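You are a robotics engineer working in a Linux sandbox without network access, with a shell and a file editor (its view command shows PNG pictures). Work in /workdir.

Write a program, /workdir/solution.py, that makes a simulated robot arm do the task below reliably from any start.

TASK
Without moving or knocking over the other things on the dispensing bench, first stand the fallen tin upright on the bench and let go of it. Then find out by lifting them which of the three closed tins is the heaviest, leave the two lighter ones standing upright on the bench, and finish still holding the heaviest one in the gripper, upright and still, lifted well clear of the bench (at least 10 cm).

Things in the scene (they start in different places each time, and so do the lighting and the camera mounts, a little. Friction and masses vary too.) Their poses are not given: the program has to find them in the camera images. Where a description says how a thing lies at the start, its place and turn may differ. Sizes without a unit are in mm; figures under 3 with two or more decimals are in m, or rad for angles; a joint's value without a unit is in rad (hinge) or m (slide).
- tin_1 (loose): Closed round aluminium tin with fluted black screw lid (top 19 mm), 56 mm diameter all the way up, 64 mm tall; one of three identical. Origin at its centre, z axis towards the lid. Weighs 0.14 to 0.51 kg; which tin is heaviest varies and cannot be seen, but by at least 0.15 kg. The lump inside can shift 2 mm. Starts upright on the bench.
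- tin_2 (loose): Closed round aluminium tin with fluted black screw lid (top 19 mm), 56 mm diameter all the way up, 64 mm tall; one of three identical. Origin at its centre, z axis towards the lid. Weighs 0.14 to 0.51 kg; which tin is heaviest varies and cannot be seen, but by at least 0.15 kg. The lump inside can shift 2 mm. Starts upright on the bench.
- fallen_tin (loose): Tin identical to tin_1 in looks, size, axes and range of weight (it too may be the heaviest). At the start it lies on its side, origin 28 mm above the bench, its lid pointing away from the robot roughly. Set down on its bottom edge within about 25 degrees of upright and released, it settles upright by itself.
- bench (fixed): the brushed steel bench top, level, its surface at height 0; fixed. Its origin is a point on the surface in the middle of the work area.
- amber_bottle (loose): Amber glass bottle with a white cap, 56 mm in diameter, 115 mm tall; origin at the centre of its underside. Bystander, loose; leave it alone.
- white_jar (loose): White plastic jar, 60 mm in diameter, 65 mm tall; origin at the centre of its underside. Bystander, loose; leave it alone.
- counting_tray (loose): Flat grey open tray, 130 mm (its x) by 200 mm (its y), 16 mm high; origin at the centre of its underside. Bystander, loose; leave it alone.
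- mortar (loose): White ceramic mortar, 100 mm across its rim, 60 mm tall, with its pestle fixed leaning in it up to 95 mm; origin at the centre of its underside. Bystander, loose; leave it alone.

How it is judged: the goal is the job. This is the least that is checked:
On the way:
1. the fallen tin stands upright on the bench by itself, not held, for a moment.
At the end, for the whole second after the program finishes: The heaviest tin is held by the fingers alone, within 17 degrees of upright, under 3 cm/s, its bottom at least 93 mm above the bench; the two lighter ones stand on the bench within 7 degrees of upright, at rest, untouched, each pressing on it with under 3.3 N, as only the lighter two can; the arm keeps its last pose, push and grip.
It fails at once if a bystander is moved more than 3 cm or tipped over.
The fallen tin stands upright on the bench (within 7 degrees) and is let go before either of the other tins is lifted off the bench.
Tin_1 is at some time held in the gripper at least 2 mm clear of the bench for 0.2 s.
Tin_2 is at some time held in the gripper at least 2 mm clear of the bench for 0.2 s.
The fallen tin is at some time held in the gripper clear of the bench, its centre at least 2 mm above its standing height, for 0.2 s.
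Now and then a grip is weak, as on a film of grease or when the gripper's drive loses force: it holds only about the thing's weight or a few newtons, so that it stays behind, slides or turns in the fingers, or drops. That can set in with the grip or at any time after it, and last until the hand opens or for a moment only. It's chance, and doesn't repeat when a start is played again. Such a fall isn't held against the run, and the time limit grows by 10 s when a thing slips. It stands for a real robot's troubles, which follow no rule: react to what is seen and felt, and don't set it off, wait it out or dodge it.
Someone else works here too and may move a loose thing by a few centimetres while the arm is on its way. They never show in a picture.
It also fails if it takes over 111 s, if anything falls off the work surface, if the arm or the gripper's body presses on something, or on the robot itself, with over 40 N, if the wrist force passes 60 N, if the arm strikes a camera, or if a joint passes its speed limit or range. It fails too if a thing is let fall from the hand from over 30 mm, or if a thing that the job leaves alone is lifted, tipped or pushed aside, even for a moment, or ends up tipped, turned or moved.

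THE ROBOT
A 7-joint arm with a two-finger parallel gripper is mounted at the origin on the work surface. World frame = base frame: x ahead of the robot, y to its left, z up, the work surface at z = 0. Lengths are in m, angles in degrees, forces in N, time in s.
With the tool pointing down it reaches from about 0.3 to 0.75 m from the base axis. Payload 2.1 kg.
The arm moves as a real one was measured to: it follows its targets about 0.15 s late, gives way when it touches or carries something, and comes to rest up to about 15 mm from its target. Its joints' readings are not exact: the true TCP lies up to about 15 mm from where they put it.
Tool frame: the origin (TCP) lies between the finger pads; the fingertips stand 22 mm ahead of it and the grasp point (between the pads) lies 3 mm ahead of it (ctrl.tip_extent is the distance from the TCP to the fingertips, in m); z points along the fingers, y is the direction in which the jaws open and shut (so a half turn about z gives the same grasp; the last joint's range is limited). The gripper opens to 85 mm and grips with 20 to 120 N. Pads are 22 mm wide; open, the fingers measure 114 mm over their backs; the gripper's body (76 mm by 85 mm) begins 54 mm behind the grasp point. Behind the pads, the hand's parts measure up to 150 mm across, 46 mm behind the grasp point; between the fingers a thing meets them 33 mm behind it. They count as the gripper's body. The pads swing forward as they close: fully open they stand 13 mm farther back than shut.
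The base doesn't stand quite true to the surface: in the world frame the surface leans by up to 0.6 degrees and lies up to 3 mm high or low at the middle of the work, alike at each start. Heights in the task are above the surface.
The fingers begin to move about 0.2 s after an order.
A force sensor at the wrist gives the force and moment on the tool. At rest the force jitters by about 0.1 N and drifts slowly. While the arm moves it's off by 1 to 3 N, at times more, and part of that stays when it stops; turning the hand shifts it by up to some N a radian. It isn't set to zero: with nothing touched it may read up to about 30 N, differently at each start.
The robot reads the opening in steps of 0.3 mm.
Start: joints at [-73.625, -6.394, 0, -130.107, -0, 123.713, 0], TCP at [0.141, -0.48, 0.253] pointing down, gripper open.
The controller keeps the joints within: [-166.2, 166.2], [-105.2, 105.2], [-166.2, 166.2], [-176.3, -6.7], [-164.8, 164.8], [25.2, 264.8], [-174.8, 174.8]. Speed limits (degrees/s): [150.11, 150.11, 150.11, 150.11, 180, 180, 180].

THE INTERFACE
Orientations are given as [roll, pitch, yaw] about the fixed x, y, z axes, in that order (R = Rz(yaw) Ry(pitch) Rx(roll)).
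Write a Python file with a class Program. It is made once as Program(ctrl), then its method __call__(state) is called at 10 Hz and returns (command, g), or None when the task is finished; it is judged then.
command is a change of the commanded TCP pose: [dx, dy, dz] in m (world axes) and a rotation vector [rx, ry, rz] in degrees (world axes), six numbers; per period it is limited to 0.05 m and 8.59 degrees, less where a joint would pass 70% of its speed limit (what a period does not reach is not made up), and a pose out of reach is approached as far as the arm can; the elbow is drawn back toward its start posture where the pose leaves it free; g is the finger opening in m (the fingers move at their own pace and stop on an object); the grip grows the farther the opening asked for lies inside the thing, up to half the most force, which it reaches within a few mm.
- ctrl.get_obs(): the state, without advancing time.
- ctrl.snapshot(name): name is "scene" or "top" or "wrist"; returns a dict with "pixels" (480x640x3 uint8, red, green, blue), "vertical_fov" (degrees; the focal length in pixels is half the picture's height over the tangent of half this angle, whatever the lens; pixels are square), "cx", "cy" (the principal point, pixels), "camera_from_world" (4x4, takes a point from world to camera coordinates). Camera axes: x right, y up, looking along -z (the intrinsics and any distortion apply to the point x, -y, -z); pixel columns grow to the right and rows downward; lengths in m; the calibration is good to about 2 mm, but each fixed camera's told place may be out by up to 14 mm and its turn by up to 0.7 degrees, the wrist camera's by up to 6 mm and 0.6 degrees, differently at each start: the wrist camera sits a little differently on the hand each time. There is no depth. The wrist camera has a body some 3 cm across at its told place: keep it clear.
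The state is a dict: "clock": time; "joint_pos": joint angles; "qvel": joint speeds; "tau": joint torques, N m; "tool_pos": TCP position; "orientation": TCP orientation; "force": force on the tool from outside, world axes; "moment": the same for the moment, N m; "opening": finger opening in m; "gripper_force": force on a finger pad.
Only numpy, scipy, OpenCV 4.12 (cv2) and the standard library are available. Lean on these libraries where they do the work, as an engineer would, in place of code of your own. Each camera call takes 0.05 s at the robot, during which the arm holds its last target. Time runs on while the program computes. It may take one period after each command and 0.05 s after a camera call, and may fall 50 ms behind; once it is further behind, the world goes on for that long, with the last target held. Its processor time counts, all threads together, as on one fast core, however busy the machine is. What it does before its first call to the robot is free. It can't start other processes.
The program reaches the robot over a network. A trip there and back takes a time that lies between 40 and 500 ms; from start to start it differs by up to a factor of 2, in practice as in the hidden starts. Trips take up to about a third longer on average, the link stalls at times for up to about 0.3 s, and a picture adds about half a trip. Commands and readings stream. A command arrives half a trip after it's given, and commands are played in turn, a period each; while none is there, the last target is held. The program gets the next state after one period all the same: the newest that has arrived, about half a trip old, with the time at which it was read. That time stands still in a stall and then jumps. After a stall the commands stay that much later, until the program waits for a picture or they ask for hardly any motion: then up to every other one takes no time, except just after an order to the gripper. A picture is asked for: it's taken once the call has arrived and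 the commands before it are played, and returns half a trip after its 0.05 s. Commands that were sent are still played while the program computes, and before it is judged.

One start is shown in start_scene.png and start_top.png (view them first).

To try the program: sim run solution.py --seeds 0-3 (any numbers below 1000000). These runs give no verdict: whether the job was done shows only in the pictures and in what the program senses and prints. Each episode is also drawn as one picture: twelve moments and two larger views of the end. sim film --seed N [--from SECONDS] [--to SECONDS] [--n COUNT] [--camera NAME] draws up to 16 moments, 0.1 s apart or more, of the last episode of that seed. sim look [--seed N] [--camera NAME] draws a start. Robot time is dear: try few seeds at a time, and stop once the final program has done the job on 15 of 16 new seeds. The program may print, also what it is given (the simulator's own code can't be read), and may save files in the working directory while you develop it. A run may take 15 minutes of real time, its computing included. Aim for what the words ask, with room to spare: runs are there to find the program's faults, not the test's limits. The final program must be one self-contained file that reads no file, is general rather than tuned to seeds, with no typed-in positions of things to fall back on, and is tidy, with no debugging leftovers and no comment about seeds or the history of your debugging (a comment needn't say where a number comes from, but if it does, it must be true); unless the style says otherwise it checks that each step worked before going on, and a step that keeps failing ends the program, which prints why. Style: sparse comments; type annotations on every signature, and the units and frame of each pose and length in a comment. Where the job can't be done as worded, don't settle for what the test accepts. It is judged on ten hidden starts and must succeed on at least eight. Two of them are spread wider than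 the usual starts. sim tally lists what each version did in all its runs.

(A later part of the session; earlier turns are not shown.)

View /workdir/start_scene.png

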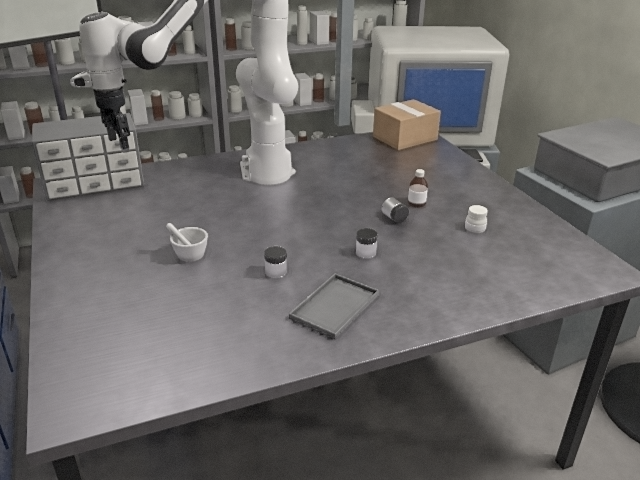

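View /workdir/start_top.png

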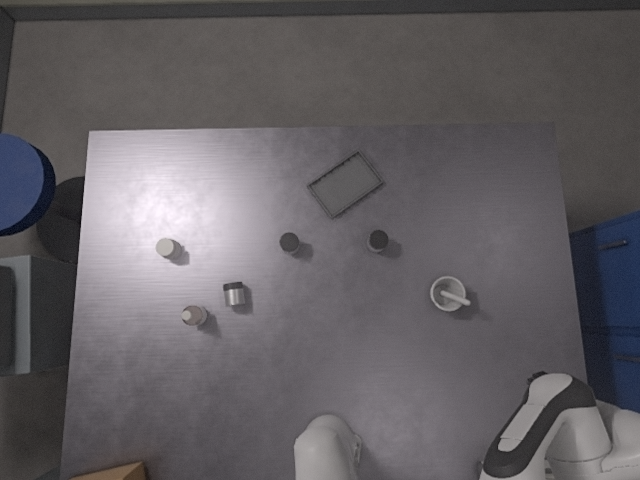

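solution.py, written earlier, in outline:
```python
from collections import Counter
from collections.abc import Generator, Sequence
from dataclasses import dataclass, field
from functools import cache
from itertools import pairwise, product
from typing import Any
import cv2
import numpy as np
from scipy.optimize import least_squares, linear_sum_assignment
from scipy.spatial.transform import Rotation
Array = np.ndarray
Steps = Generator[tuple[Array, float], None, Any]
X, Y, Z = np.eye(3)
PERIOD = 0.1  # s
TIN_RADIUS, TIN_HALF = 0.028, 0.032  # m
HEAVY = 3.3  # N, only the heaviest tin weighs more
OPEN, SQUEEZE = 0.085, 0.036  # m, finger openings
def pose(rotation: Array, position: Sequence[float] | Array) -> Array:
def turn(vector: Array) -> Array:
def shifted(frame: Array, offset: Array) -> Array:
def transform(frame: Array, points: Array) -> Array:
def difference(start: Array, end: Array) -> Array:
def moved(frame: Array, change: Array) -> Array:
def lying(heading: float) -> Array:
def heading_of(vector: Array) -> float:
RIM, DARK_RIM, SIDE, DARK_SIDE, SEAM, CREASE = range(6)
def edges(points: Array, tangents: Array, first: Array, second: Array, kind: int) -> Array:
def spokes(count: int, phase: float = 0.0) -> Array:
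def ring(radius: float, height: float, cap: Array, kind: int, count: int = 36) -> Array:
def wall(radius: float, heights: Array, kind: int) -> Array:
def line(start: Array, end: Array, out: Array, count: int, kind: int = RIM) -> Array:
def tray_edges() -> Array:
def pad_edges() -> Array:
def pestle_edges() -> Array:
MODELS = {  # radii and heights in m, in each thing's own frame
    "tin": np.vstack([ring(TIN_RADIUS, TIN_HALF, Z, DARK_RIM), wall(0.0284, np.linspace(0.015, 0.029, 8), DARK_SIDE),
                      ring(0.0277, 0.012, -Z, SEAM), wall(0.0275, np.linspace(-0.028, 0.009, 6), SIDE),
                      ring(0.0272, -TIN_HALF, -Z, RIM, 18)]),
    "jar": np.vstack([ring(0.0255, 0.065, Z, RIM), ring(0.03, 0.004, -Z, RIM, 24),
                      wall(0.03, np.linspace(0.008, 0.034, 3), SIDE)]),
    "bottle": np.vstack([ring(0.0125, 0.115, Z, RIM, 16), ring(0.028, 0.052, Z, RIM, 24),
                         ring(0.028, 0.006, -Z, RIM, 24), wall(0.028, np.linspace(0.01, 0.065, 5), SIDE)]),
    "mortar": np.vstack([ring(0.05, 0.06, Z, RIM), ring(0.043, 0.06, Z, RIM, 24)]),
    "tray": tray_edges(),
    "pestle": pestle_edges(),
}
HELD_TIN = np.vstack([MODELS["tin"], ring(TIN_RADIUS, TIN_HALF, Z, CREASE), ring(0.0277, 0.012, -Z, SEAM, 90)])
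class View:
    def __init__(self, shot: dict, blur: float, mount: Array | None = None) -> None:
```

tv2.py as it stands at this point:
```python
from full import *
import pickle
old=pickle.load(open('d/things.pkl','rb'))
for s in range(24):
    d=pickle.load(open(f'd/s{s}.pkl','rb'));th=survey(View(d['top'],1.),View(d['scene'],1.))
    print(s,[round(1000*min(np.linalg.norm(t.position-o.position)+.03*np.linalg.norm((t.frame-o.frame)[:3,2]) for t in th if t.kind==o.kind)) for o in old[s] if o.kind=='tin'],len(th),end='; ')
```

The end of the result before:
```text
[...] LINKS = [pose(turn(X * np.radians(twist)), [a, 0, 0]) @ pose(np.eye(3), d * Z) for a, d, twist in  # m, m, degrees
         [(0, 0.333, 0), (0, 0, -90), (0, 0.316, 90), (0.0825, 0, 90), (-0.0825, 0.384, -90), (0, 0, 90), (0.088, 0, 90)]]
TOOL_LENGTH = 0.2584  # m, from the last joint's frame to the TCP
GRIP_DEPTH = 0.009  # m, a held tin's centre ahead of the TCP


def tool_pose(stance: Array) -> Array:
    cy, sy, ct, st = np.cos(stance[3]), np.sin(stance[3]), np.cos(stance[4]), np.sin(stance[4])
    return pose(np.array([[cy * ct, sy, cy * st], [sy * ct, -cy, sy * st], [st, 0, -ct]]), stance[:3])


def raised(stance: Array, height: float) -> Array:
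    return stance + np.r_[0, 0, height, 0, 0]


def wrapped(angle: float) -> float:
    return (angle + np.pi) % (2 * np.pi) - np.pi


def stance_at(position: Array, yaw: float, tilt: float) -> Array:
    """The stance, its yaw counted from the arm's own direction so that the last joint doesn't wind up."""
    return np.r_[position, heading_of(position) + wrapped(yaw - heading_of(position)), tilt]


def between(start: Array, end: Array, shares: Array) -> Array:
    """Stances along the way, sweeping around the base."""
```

```bash
cd /workdir && cat > tv4.py <<'E'
import solution as S, full as F, pickle, numpy as np, cv2
ims=[]
for s in [1,6,20,100,105,106,110,114,120,122,123,124]:
    d=pickle.load(open(f'd/s{s}.pkl','rb'))
    v=S.View(d['top'],1.);k=4
    im=cv2.resize(v.colour[...,::-1],None,fx=k,fy=k,interpolation=cv2.INTER_CUBIC)
    for m,c in((F,(0,0,255)),(S,(0,255,0))):
        t=[t for t in m.survey(m.View(d['top'],1.),m.View(d['scene'],1.),True) if t.kind=='tray'][0]
        for q in (v.project(S.transform(t.frame,S.MODELS['tray'][:,:3]))+.5)*k-.5: cv2.circle(im,tuple(int(round(x)) for x in q),2,c,-1)
    u,w=(v.project(t.position)*k).astype(int)
    im=cv2.copyMakeBorder(im,300,300,300,300,0)
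    ims.append(im[w+100:w+500,u+100:u+500])
cv2.imwrite('m.png',np.vstack([np.hstack(ims[i:i+4]) for i in (0,4,8)]))
E
python3 tv4.py; grep -n -i tray full.py; sed -n 480,1200p solution.py | head -c 29000
```

View /workdir/m.png

```text
92:def tray_edges() -> Array:
127:    "tray": tray_edges(),
348:    _, tray = top.search(MODELS["tray"], swung(pose(np.eye(3), [0.6, 0, 0]), 84, 8), level_grid(0.33, 0.007))
349:    _, tray = top.search(MODELS["tray"], swung(tray, 6, 2), level_grid(0.008, 0.002))
350:    top.hide(transform(tray, MODELS["tray"][:, :3]))
360:    return things + [Thing("tray", tray)]
364:    """Quality (0 for no tin) and pose of the best fit; play (m) is how far it may stray from a coarse match."""
387:        if other.kind != "tray" and distance(other.position, tin.position) > 0.04:
519:        if thing.kind == "tray":
901:            if thing.kind == "tray" or distance(thing.position, tin.position) > 0.3:
959:                    if thing.kind != "tray" and distance(thing.position, tin.position) < 0.16]
    """Stances along the way, sweeping around the base."""
    a, b = (np.r_[np.hypot(s[0], s[1]), heading_of(s), s[2:]] for s in (start, end))
    polar = a + np.outer(shares, b - a)
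    return np.c_[polar[:, 0] * np.cos(polar[:, 1]), polar[:, 0] * np.sin(polar[:, 1]), polar[:, 2:]]


def loft(front: Sequence[float], back: Sequence[float]) -> Array:
    """Points over a solid between two rectangles, each (z, least y, most y, half x) in m, tool frame."""
    count = 2 + int(abs(front[0] - back[0]) / 0.015)
    return np.array([[x, y, z] for z, low, high, half in np.linspace(front, back, count)
                     for x in np.linspace(-half, half, 2 + int(half / 0.013))
                     for y in np.linspace(low, high, 2 + int((high - low) / 0.025))])


@cache
def hand_parts(opening: float) -> list[Array]:
    """Convex parts of the fingers and the palm (m, tool frame)."""
    pad, knuckle = opening / 2, opening / 2 + 0.0257
    joint = np.sqrt(0.0666 ** 2 - (knuckle - 0.0132) ** 2) - 0.0796
    tip = joint + 0.051
    finger = [loft((tip, pad, pad + 0.009, 0.0115), (tip - 0.038, pad, pad + 0.009, 0.0115)),
              loft((tip - 0.01, pad + 0.006, pad + 0.0145, 0.008), (tip - 0.036, pad + 0.006, pad + 0.0145, 0.011)),
              loft((tip - 0.034, pad + 0.004, pad + 0.018, 0.014), (joint + 0.003, pad + 0.008, knuckle + 0.007, 0.014)),
              loft((joint + 0.004, knuckle - 0.014, knuckle + 0.006, 0.02), (-0.074, 0.006, 0.035, 0.02)),
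              loft((joint + 0.003, knuckle - 0.02, knuckle + 0.007, 0.014), (-0.095, 0.03, 0.071, 0.014))]
    palm = loft((-0.064, -0.043, 0.043, 0.021), (-0.09, -0.043, 0.043, 0.038))
    return finger + [part * [1, -1, 1] for part in finger] + [palm]


@cache
def hand_points(opening: float) -> Array:
    """The fingers, the gripper's body, the flange and the camera (m, tool frame)."""
    camera = loft((-0.1, -0.01, 0.05, 0.02), (-0.145, -0.01, 0.05, 0.02)) - 0.069 * X
    body = loft((-0.051, -0.043, 0.043, 0.038), (-0.09, -0.043, 0.043, 0.038))
    flange = [radius * spokes(12) - depth * Z for radius, depth in ((0.045, 0.12), (0.05, 0.15), (0.055, 0.19))]
    return np.vstack([*hand_parts(opening), camera, body, *flange])


def tin_points(frame: Array) -> Array:
    return transform(frame, np.vstack([TIN_RADIUS * spokes(16) + h * Z for h in (-TIN_HALF, 0, TIN_HALF)]))


def blocks(things: Sequence[Thing]) -> Array:
    """Rounded blocks that cover the things: x, y, turn, half length, half width, radius, top (m, rad, world)."""
    rows = []
    for thing in things:
        x, y, z = thing.position
        angle, doubt = heading_of(thing.frame[:3, 0]), 0.0 if thing.seen_close else 0.006
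        # A shape, in m in the thing's frame: shift along it, half length, half width, radius, top.
        if thing.kind == "tray":
            shapes = [(0, 0.065, 0.1, 0.003, 0.016)]
        elif thing.kind == "jar":
            shapes = [(0, 0, 0, 0.03, 0.045), (0, 0, 0, 0.027, 0.065)]
        elif thing.kind == "bottle":
            shapes = [(0, 0, 0, 0.028, 0.08), (0, 0, 0, 0.022, 0.095), (0, 0, 0, 0.014, 0.115)]
        elif thing.kind == "mortar":
            pestle = (0.03, 0.016, 0, 0.013, 0.097) if thing.pestle_found else (0, 0, 0, 0.057, 0.097)
            shapes = [(0, 0, 0, 0.051, 0.06), pestle]
        elif thing.upright:
            shapes = [(0, 0, 0, TIN_RADIUS, TIN_HALF)]
        else:
            angle, shapes = heading_of(thing.frame[:3, 2]), [(0, TIN_HALF, TIN_RADIUS, 0, TIN_RADIUS)]
        rows += [(x + along * np.cos(angle), y + along * np.sin(angle), angle, length, width, radius + doubt, z + top)
                 for along, length, width, radius, top in shapes]
    return np.array(rows)


def clearance(points: Array, obstacles: Array) -> float:
    """Least distance (m) from the points to the blocks; negative inside one."""
    x, y, angle, length, width, radius, top = obstacles.T
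    dx, dy = points[:, :1] - x, points[:, 1:2] - y
    u = np.abs(dx * np.cos(angle) + dy * np.sin(angle)) - length
    v = np.abs(dy * np.cos(angle) - dx * np.sin(angle)) - width
    aside, above = np.hypot(u.clip(0), v.clip(0)) - radius, points[:, 2:] - top
    return float((np.hypot(aside.clip(0), above.clip(0)) + np.maximum(aside, above).clip(max=0)).min())


def hand_clearance(stance: Array, opening: float, obstacles: Array) -> float:
    return clearance(transform(tool_pose(stance), hand_points(opening)), obstacles)


def joint_frames(joints: Array) -> Array:
    frames, frame = [], np.eye(4)
    for link, c, s in zip(LINKS, np.cos(joints), np.sin(joints)):
        frame = frame @ link @ np.array([[c, -s, 0, 0], [s, c, 0, 0], [0, 0, 1, 0], [0, 0, 0, 1]])
        frames.append(frame)
    return np.array(frames)


def follow(joints: Array, stances: Array) -> tuple[Array, float]:
    """Predicted joint angles (rad) at each of the closely spaced stances, and the error left at the last."""
    path = []
    for stance in np.repeat(stances, 2, axis=0):
        frames = joint_frames(joints)
        tool = shifted(frames[-1], frames[-1, :3, 2] * TOOL_LENGTH)
        error = difference(tool, tool_pose(stance))
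        jacobian = np.vstack([np.cross(frames[:, :3, 2], tool[:3, 3] - frames[:, :3, 3]).T, frames[:, :3, 2].T])
        elbow = -0.05 * joints[2] * np.eye(7)[2]
        damped = jacobian @ jacobian.T + 1e-4 * np.eye(6)
        joints = joints + elbow + jacobian.T @ np.linalg.solve(damped, error - jacobian @ elbow)
        path.append(joints)
    return np.array(path[1::2]), float(np.linalg.norm(error))


def reachable(stance: Array, obstacles: Array) -> bool:
    """Whether the arm takes the stance well inside its limits, with its wrist clear of everything."""
    azimuth = heading_of(stance)
    start = np.array([0.52 * np.cos(azimuth), 0.52 * np.sin(azimuth), 0.07, stance[3], 0])
    path, error = follow(np.array([azimuth, 0.25, 0, -2.2, 0, 2.45, azimuth - stance[3]]),
                         between(start, stance, np.minimum(np.arange(9) / 7, 1)))
    joints, wrist = path[-1], joint_frames(path[-1])[5, :3, 3]
    spare = np.radians([12, 12, 12, 5, 12, 12, 15]), np.radians([12, 12, 12, 32, 12, 25, 15])
    return bool(error < 0.004 and np.all(joints > JOINT_LOW + spare[0]) and np.all(joints < JOINT_HIGH - spare[1])
                and np.hypot(*wrist[:2]) > 0.21 and wrist[2] > 0.11 and clearance(wrist[None], obstacles) > 0.11)


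@dataclass
class Grasp:
    stance: Array  # m and rad, world
    opening: float  # m, on the way in
    width: float  # m, between the pads when holding
    can_stand: bool = False


STEEPEST = np.radians(55)  # rad, most tilt of the hand at the bench
LEAN_ALLOWED = np.radians(10.5)  # rad, most lean of a tin that is set down to stand


def plan_grasp(tin: Thing, obstacles: Array, yaw_now: float) -> Grasp | None:
    """The best reachable grasp: much room, and for a fallen tin tilted far enough to stand it up."""
    options = []  # cost (m of room), stance, opening, width, can_stand
    if tin.upright:
        for swing, rise, opening in product(np.radians(np.arange(-100, 101, 10)), (0, 0.008), (OPEN, 0.072)):
            stance = stance_at(tin.position + (GRIP_DEPTH + rise) * Z, heading_of(tin.position) + swing, 0)
            cost = 0.002 * abs(swing) + 0.7 * rise + 0.9 * (OPEN - opening)
            options.append((cost, stance, opening, 2 * TIN_RADIUS, False))
    else:
        axis, heading = tin.frame[:3, 2], heading_of(tin.frame[:3, 2])
        for degrees, flip, slide, opening in product((45, 40, 35, 30, 25, 12, 0, -15, -30), (0, 1), (0, 0.009, -0.009),
                                                     (OPEN, 0.076, 0.068)):
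            tilt = np.radians(degrees)
            place = tin.position + slide * axis + GRIP_DEPTH * (np.sin(tilt) * axis + np.cos(tilt) * Z)
            can_stand = np.pi / 2 - tilt <= STEEPEST + LEAN_ALLOWED
            cost = 0.0002 * abs(degrees - 40) if can_stand else 0.016 + 0.0001 * abs(degrees)
            cost += 0.4 * abs(slide) + 0.45 * (OPEN - opening) + 0.002 * flip
            stance = stance_at(place, heading + flip * np.pi, tilt if flip else -tilt)
            options.append((cost, stance, opening, 2 * TIN_RADIUS, can_stand))
        for side in (-1, 1):
            by_its_ends = stance_at(tin.position + 0.003 * Z, heading + side * np.pi / 2, 0)
            options.append((0.024, by_its_ends, OPEN, 2 * TIN_HALF, False))
    ranked = []
    for cost, stance, opening, width, can_stand in options:
        room = hand_clearance(stance, opening, obstacles)
        if room > 0.001:
            straight_wrist = stance[4] > 0.15 and abs(stance[3] - heading_of(stance)) < 1
            cost += 0.003 * abs(stance[3] - yaw_now) + 0.008 * straight_wrist
            ranked.append((cost + 1.5 * max(0.008 - room, 0) - min(room, 0.028), Grasp(stance, opening, width, can_stand)))
    refused = set()
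    for _, grasp in sorted(ranked, key=lambda entry: entry[0]):
        if tuple(grasp.stance[3:].round(2)) not in refused and reachable(grasp.stance, obstacles):
            return grasp
        refused.add(tuple(grasp.stance[3:].round(2)))
    return None


def resting(spot: Array, yaw: float, tilt: float, held: Array, level: float) -> Array:
    """The stance that puts the held tin (pose in the tool frame) on the bench at the spot (m, world)."""
    tin = tool_pose(np.r_[0, 0, 0, yaw, tilt]) @ held
    return stance_at(np.r_[spot[:2] - tin[:2, 3], level - tin_points(tin)[:, 2].min()], yaw, tilt)


def tilt_for(held: Array, stand: bool) -> float | None:
    """The hand's tilt that has the held tin upright, or else level; None if it can't be stood up."""
    upright = wrapped(np.arctan2(held[0, 2], -held[2, 2]))
    if stand:
        return float(np.clip(upright, -STEEPEST, STEEPEST)) if abs(upright) < STEEPEST + LEAN_ALLOWED + 0.06 else None
    if abs(held[1, 2]) > 0.7:
        return 0.0
    return float(np.clip(upright - np.copysign(np.pi / 2, upright), -STEEPEST, STEEPEST))


def plan_placing(now: Array, held: Array, stand: bool, level: float, obstacles: Array) -> Array | None:
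    """A stance that sets the held tin down nearby in the open, upright or lying ready for a tilted grasp.

    held is the tin's pose in the tool frame, level the bench's height (m, world).
    """
    tilt, ranked = tilt_for(held, stand), []
    # An outward swing is made in the arm's own plane and well out, or else to the side: clear of the wrist's singularity.
    if tilt > 0.3:
        choices = [(r, 0) for r in (0.57, 0.6, 0.63, 0.66, 0.69)] + list(product((0.48, 0.54, 0.6), (-90, -75, 75, 90)))
    else:
        choices = list(product(np.arange(0.38, 0.55, 0.04), range(-135, 136, 15)))
    for (radius, degrees), azimuth in product(choices, np.radians(np.arange(-42, 43, 3 if tilt > 0.3 else 6))):
        spot, swing = radius * np.array([np.cos(azimuth), np.sin(azimuth), 0]), np.radians(degrees)
        free = clearance((spot + level * Z)[None], obstacles) - TIN_RADIUS
        if free > 0.03:
            cost = distance(spot, now) + 0.05 * abs(azimuth + swing - now[3]) + (0.18 if tilt > 0.3 else 0.03) * abs(swing)
            ranked.append((cost + 5 * max(0.08 - free, 0), spot, azimuth + swing))
    ranked.sort(key=lambda entry: entry[0])
    for needed in (0.045, 0.02):
        for _, spot, yaw in ranked[:500]:
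            stance = resting(spot, yaw, tilt, held, level)
            stances = [stance]
            if not stand:
                heading = heading_of((tool_pose(stance) @ held)[:3, 2])
                if abs(wrapped(heading - heading_of(spot))) > np.radians(110):
                    continue
                stances.append(stance_at(spot + (level + 0.035) * Z, heading, np.radians(-40)))
            if all(hand_clearance(s, OPEN, obstacles) > needed and reachable(s, obstacles) for s in stances):
                return stance
    return None


def plan_route(start: Array, end: Array, points: Array, obstacles: Array, margin: float, floor: float) -> list[Array]:
    """Up, across and down, as low as keeps the points (m, tool frame) margin (m) from things and above floor (m)."""
    route = [start, end]
    # Swinging outwards straightens the wrist, where turning as well would whip its joints round.
    outward = max(route, key=lambda s: s[4])
    turning = abs(end[3] - heading_of(end) - start[3] + heading_of(start)) > 0.08
    if turning and outward[4] > 0.3 and min(start[4], end[4]) < 0.1:
        route.insert(1, np.r_[outward[:2], (start[2] + end[2]) / 2, outward[3], 0])
    ends = [(s, max(0.8 * clearance(transform(tool_pose(s), points), obstacles), 0.002)) for s in (start, end)]

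    def is_free(stance: Array) -> bool:
        """Close to an end that is itself tight, less room must do."""
        needed = min(margin, *(room + 0.3 * np.linalg.norm((stance - s) * [1, 1, 1, 0.1, 0.1]) for s, room in ends))
        placed = transform(tool_pose(stance), points)
        return bool(placed[:, 2].min() > floor and clearance(placed, obstacles) > needed)

    for height in [-1.0, *np.arange(max(start[2], end[2]), 0.3, 0.02)]:
        corners = [np.r_[s[:2], max(s[2], height), s[3:]] for s in route]
        if all(is_free(s) for a, b in pairwise(corners) for s in between(a, b, np.linspace(0, 1, 16))):
            break
    return [*corners, end]


# ---- The job ----

SLACK, SINK_SHORT = 0.007, 0.003  # m: friction's outward throw, and how far it stops a descent short


class Setback(Exception):
    """A step didn't work; it can be tried again."""


class GiveUp(Exception):
    """The job can't be finished."""


class Program:
    def __init__(self, ctrl: Any) -> None:
        self.ctrl = ctrl
        self.state: dict = {}
        self.things: list[Thing] = []
        self.stance = np.zeros(5)  # m and rad, world: where the commands sent so far lead
        self.pending = np.zeros(6)  # m and rad, world axes: tracking error to make up in the next move
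        self.corrected_at = 0.0  # s, time of the last reading used against drift
        self.slack_taken = 0.0  # m, towards the base
        self.opening = OPEN  # m, as ordered
        self.held: Array | None = None  # held tin's pose in the tool frame
        self.grip_view: tuple[View, Array] | None = None  # a picture of the held tin, and its pose in it
        self.mount = np.zeros(3)  # m, camera axes: error of the wrist camera's told place
        self.tool_in_camera = np.eye(4)  # TCP's pose in the wrist camera's told frame
        self.level = 0.0  # m, the bench's height near the hand as the arm measures it
        self.steps = self.run()

    def __call__(self, state: dict) -> tuple[Array, float] | None:
        self.state = state
        try:
            return next(self.steps, None)
        except GiveUp as reason:
            print(f"Giving up: {reason}.")
            return None

    def say(self, text: str) -> None:
        print(f"{self.state['clock']:5.1f} s: {text}")

    @property
    def tins(self) -> list[Thing]:
        return [thing for thing in self.things if thing.kind == "tin"]

    def others(self, tin: Thing | None) -> list[Thing]:
        return [thing for thing in self.things if thing is not tin]

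    def tool(self) -> Array:
        """The TCP's measured pose."""
        return pose(Rotation.from_euler("xyz", self.state["orientation"], degrees=True).as_matrix(), self.state["tool_pos"])

    # Motion

    def send(self, change: Array) -> Steps:
        yield np.r_[change[:3], np.degrees(change[3:])], self.opening

    def drift(self) -> Array:
        """A small level correction (m, rad) that keeps the hand over its stance while it goes up or down."""
        fresh, self.corrected_at = self.state["clock"] > self.corrected_at, self.state["clock"]
        return np.r_[fresh * (0.15 * (self.stance[:2] - self.state["tool_pos"][:2])).clip(-0.001, 0.001), 0, 0, 0, 0]

    def slack(self, climb: float) -> Array:
        """Joint friction throws the hand outwards as it starts to climb (m), and back as it sinks: the step against that."""
        before, self.slack_taken = self.slack_taken, float(np.clip(self.slack_taken + 0.45 * climb, 0, SLACK))
        return np.r_[(before - self.slack_taken) * self.stance[:2] / np.hypot(*self.stance[:2]), 0, 0, 0, 0]

    def wait(self, periods: int) -> Steps:
        for _ in range(periods):
            yield from self.send(np.zeros(6))

    def settle(self) -> Steps:
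        """Wait until fresh readings show the arm at rest."""
        yield from self.wait(3)
        for _ in range(25):
            before = self.state
            yield from self.wait(1)
            elapsed = self.state["clock"] - before["clock"]
            if elapsed > 0 and np.linalg.norm(self.state["tool_pos"] - before["tool_pos"]) < 0.005 * elapsed:
                return

    def read_force(self, count: int) -> Steps:
        """Median upward force (N) over fresh readings."""
        readings = {}
        while len(readings) < count:
            yield from self.wait(1)
            readings[self.state["clock"]] = self.state["force"][2]
        return float(np.median(list(readings.values())))

    def note_error(self, tool: Array) -> None:
        """Have the next move make up how far the resting tool (pose) is from its stance."""
        self.pending = difference(tool, tool_pose(self.stance))
        if np.linalg.norm(self.pending[3:]) < np.radians(2.5):
            self.pending[3:] = 0

    def move(self, end: Array, speed: float = 0.31, guard: float = 18.0, plumb: bool = False) -> Steps:
        """Go to a stance at a mean speed (m/s); a change of force over guard (N) or a lost tin stops it."""
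        start, pending, force = self.stance, self.pending, np.array(self.state["force"])
        length = np.linalg.norm(end[:3] - start[:3]) + np.linalg.norm(pending[:3])
        angle = np.linalg.norm(end[3:] - start[3:]) + np.linalg.norm(pending[3:])
        if length < 0.0005 and angle < 0.005:
            return
        duration = max(length / speed, np.sqrt(6 * length), angle / 1.1, np.sqrt(1.2 * angle), 0.3)
        if angle > 0.2:
            path, _ = follow(np.radians(self.state["joint_pos"]), between(start, end, np.r_[0, 0, np.linspace(0, 1, 13)]))
            duration = max(duration, min(1.5 * 12 * np.max(np.abs(np.diff(path[2:], axis=0)) / JOINT_SPEED), 4.5))
        shares = np.linspace(0, 1, int(np.ceil(duration / PERIOD)) + 1)
        shares = shares ** 2 * (3 - 2 * shares)
        self.pending, pressed = np.zeros(6), set()
        for stance, part in zip(between(start, end, shares[1:]), np.diff(shares)):
            change = difference(tool_pose(self.stance), tool_pose(stance)) + part * pending
            change += self.slack(change[2])
            self.stance = stance
            yield from self.send(change + self.drift() if plumb else change)
            pressed = pressed | {self.state["clock"]} if np.linalg.norm(self.state["force"] - force) > guard else set()
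            # Fingers that tighten on a tin give a jolt of one reading.
            if len(pressed) > (self.held is not None):
                yield from self.recoil()
                raise Setback("the hand met something")
            self.check_grip()

    def recoil(self) -> Steps:
        """Take the target back to just above where the hand is."""
        back = self.state["tool_pos"] + 0.005 * Z - self.stance[:3]
        self.stance = self.stance + np.r_[back, 0, 0]
        for _ in range(2):
            yield from self.send(np.r_[back / 2, 0, 0, 0])

    def check_grip(self) -> None:
        if self.held is not None and self.state["opening"] < 2 * TIN_RADIUS - 0.008:
            self.held = None
            raise Setback("the tin dropped out of the fingers")

    def travel(self, end: Array, ignore: Thing | None, margin: float, floor: float) -> Steps:
        """Go to a stance, keeping margin (m) from all things but the ignored one, and above floor (m, world z)."""
        points = hand_points(OPEN)
        if self.held is not None:
            points = np.vstack([points, tin_points(self.held)])
        for stance in plan_route(self.stance, end, points, blocks(self.others(ignore)), margin, floor):
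            yield from self.move(stance)

    def set_fingers(self, opening: float) -> Steps:
        """Order an opening (m) and wait until the fingers have got there or stand on the tin."""
        self.opening = opening
        for _ in range(25):
            before = self.state
            yield from self.wait(1)
            gap = self.state["opening"]
            pressing = opening == SQUEEZE and self.state["gripper_force"] > 1 and abs(gap - before["opening"]) < 0.0005
            if abs(gap - opening) < 0.002 or pressing and self.state["clock"] > before["clock"]:
                return

    # Seeing

    def picture(self) -> tuple[View, Array]:
        """A wrist picture with the hand masked, and the TCP's pose at that moment."""
        shot = self.ctrl.snapshot("wrist")
        self.state = self.ctrl.get_obs()
        view = View(shot, 3.0, self.mount)
        tool = np.linalg.inv(shot["camera_from_world"]) @ self.tool_in_camera
        for part in hand_parts(round(float(np.clip(self.state["opening"], 0, OPEN)), 3)):
            view.hide(transform(tool, part))
        return view, tool

    def calibrate(self) -> None:
        """Correct the wrist camera's told place by where it shows the open pads."""
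        shot = self.ctrl.snapshot("wrist")
        view, tool, pads = View(shot, 2.0), self.tool(), pad_edges()
        self.tool_in_camera = shot["camera_from_world"] @ tool
        offsets = np.vstack([level_grid(0.01, 0.001) + h * Z for h in np.linspace(-0.006, 0.006, 7)])
        _, seen = view.search(pads, [tool], offsets)
        share, seen = view.refine(pads, seen, 0.004 * np.eye(6)[:3], (5, 3))
        if share > 0.6:
            self.mount = view.camera[:3, :3].T @ (tool - seen)[:3, 3]
        else:
            self.say("the pads weren't seen clearly; using the wrist camera's told place")

    def take_stock(self, one_fallen: bool) -> list[Thing]:
        """Survey the bench with the fixed cameras; the three tins come first in the list."""
        for _ in range(3):
            things = survey(*(View(self.ctrl.snapshot(name), 1.0) for name in ("top", "scene")), one_fallen)
            if sum(thing.kind == "tin" for thing in things) == 3:
                return sorted(things, key=lambda thing: thing.kind != "tin")
        raise GiveUp("the three tins weren't found")

    def seek(self, tin: Thing) -> Steps:
        """Move out of the fixed cameras' way and find a lost tin with them."""
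        self.say("the tin is out of sight; surveying the bench")
        side = np.copysign(np.radians(70), self.stance[1])
        yield from self.move(raised(self.stance, 0.05))
        yield from self.move(np.r_[0.45 * np.cos(side), 0.45 * np.sin(side), 0.28, side, 0])
        yield from self.settle()
        self.note_error(self.tool())
        found = self.take_stock(one_fallen=False)[:3]
        known = [other for other in self.tins if other is not tin]
        _, matched = linear_sum_assignment([[distance(old.position, new.position) for new in found] for old in known])
        tin.frame = next(new.frame for index, new in enumerate(found) if index not in matched)

    def look_around(self, view: View, tin: Thing, offset: Array) -> None:
        """Update the tin's neighbours; offset (m, world) is how far the tin was from its expected place."""
        first = not any(thing.seen_close for thing in self.things)
        tin.seen_close, offsets = True, []
        for thing in self.others(tin):
            if thing.kind == "tray" or distance(thing.position, tin.position) > 0.3:
                continue
            model, guess = MODELS[thing.kind], shifted(thing.frame, offset * (0.5 if first else 0))
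            guess[2, 3] = self.level + (0 if thing.kind != "tin" else TIN_HALF if thing.upright else TIN_RADIUS)
            outline = view.project(transform(guess, view.outline(model, guess)[0]))
            if view.sample(view.hidden, outline[None], cv2.INTER_NEAREST).mean() > 0.45:
                continue
            score, frame = view.search(model, [guess], level_grid(0.054, 0.003))
            share, frame = view.refine(model, frame, np.diag([0.004, 0.004, 0.002, 0, 0, 0])[:3], (6, 3))
            taken = [other for other in self.others(thing) if other.seen_close]
            if score > 0.33 and share > 0.65 and all(distance(frame[:3, 3], other.position) > 0.05 for other in taken):
                offsets.append((frame - thing.frame)[:3, 3])
                thing.frame, thing.seen_close = frame, True
        if first:
            common = offsets[0] if len(offsets) == 1 else np.median([*offsets, offset], axis=0)
            for thing in self.others(tin):
                if not thing.seen_close:
                    thing.frame = shifted(thing.frame, common)

    def look_at(self, tin: Thing, doubt: float | None = None) -> Steps:
        """Measure the tin with the wrist camera; returns how far (m, world) it was from its expected place."""
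        yield from self.wait(4 if doubt else 3)
        view, tool = self.picture()
        self.note_error(tool)
        frame = find_tin(view, tin, self.others(tin), doubt)
        if frame is None:
            raise Setback("the tin isn't where it was")
        offset, tin.frame = (frame - tin.frame)[:3, 3], frame
        self.level = tin.position[2] - (TIN_HALF if tin.upright else TIN_RADIUS)
        if not doubt:
            self.look_around(view, tin, offset)
        return offset

    def look_in_hand(self, settling: bool = False) -> tuple[bool, Array]:
        """Measure the held tin anew; returns whether it has stayed put in the fingers, and the TCP's pose."""
        view, tool = self.picture()
        self.check_grip()
        if not settling and self.grip_view and lid_unmoved(self.grip_view[0], view, self.grip_view[1]):
            return True, tool
        seen = find_held(view, tool, self.held, settling)
        if seen is None:
            self.grip_view = (view, tool @ self.held) if settling else self.grip_view
            return False, tool
        self.grip_view = view, tool @ seen
        slide, swing = tool[:3, :3] @ (seen - self.held)[:3, 3], np.linalg.norm((seen - self.held)[:3, 2])
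        self.held = seen
        return bool(slide[2] > -0.004 and np.linalg.norm(slide) < 0.007 and swing < np.radians(6)), tool

    def hover(self, tin: Thing) -> Steps:
        """Go above the tin and see how it stands or lies; a lost one is sought with the fixed cameras."""
        for last_try in (False, True):
            grasp = plan_grasp(tin, blocks(self.others(tin)), self.stance[3])
            yaw = grasp.stance[3] if grasp else heading_of(tin.position)
            ahead = np.array([np.cos(yaw), np.sin(yaw), 0])
            near = [(thing.position - tin.position) @ ahead for thing in self.things
                    if thing.kind != "tray" and distance(thing.position, tin.position) < 0.16]
            place = tin.position + np.clip((min(near) + max(near)) / 2 + 0.03, 0.02, 0.09) * ahead
            radius = np.hypot(*place[:2])
            place = np.r_[place[:2] * np.clip(radius, 0.34, 0.73) / radius, self.level + 0.17]
            if distance(place, self.stance) > 0.12:
                yield from self.move(np.r_[self.stance[:2], max(self.stance[2], self.level + 0.15), self.stance[3:]])
            yield from self.travel(stance_at(place, yaw, 0), None, 0.025, self.level + 0.03)
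            try:
                yield from self.look_at(tin)
                return
            except Setback:
                if last_try:
                    raise
            yield from self.seek(tin)

    # Handling

    def choose_grasp(self, tin: Thing) -> Grasp:
        grasp = plan_grasp(tin, blocks(self.others(tin)), self.stance[3])
        if grasp is None:
            raise Setback("no grasp is in reach and clear of the other things")
        return grasp

    def pick(self, tin: Thing) -> Steps:
        """Close the fingers on the tin; returns the grasp and the upward force (N) of the empty hand."""
        for _ in range(3):
            grasp, planned_for = self.choose_grasp(tin), tin.frame
            self.opening = grasp.opening
            yield from self.travel(raised(grasp.stance, 0.05), None, 0.022, self.level + 0.03)
            offset = yield from self.look_at(tin, 0.005)
            if np.linalg.norm(offset[:2]) < 0.01 and np.linalg.norm((tin.frame - planned_for)[:3, 2]) < np.radians(5):
                break
            self.say("the tin has moved")
        else:
            raise Setback("the tin keeps moving")
        target = grasp.stance + np.r_[offset, 0, 0]
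        if abs((offset + self.pending[:3]) @ self.tool()[:3, 1]) > 0.003:
            yield from self.move(raised(target, 0.05))
        else:
            self.pending[:2] *= 0.5
        self.pending[2] -= SINK_SHORT
        yield from self.move(target, speed=0.04, guard=8, plumb=True)
        offset = yield f
```

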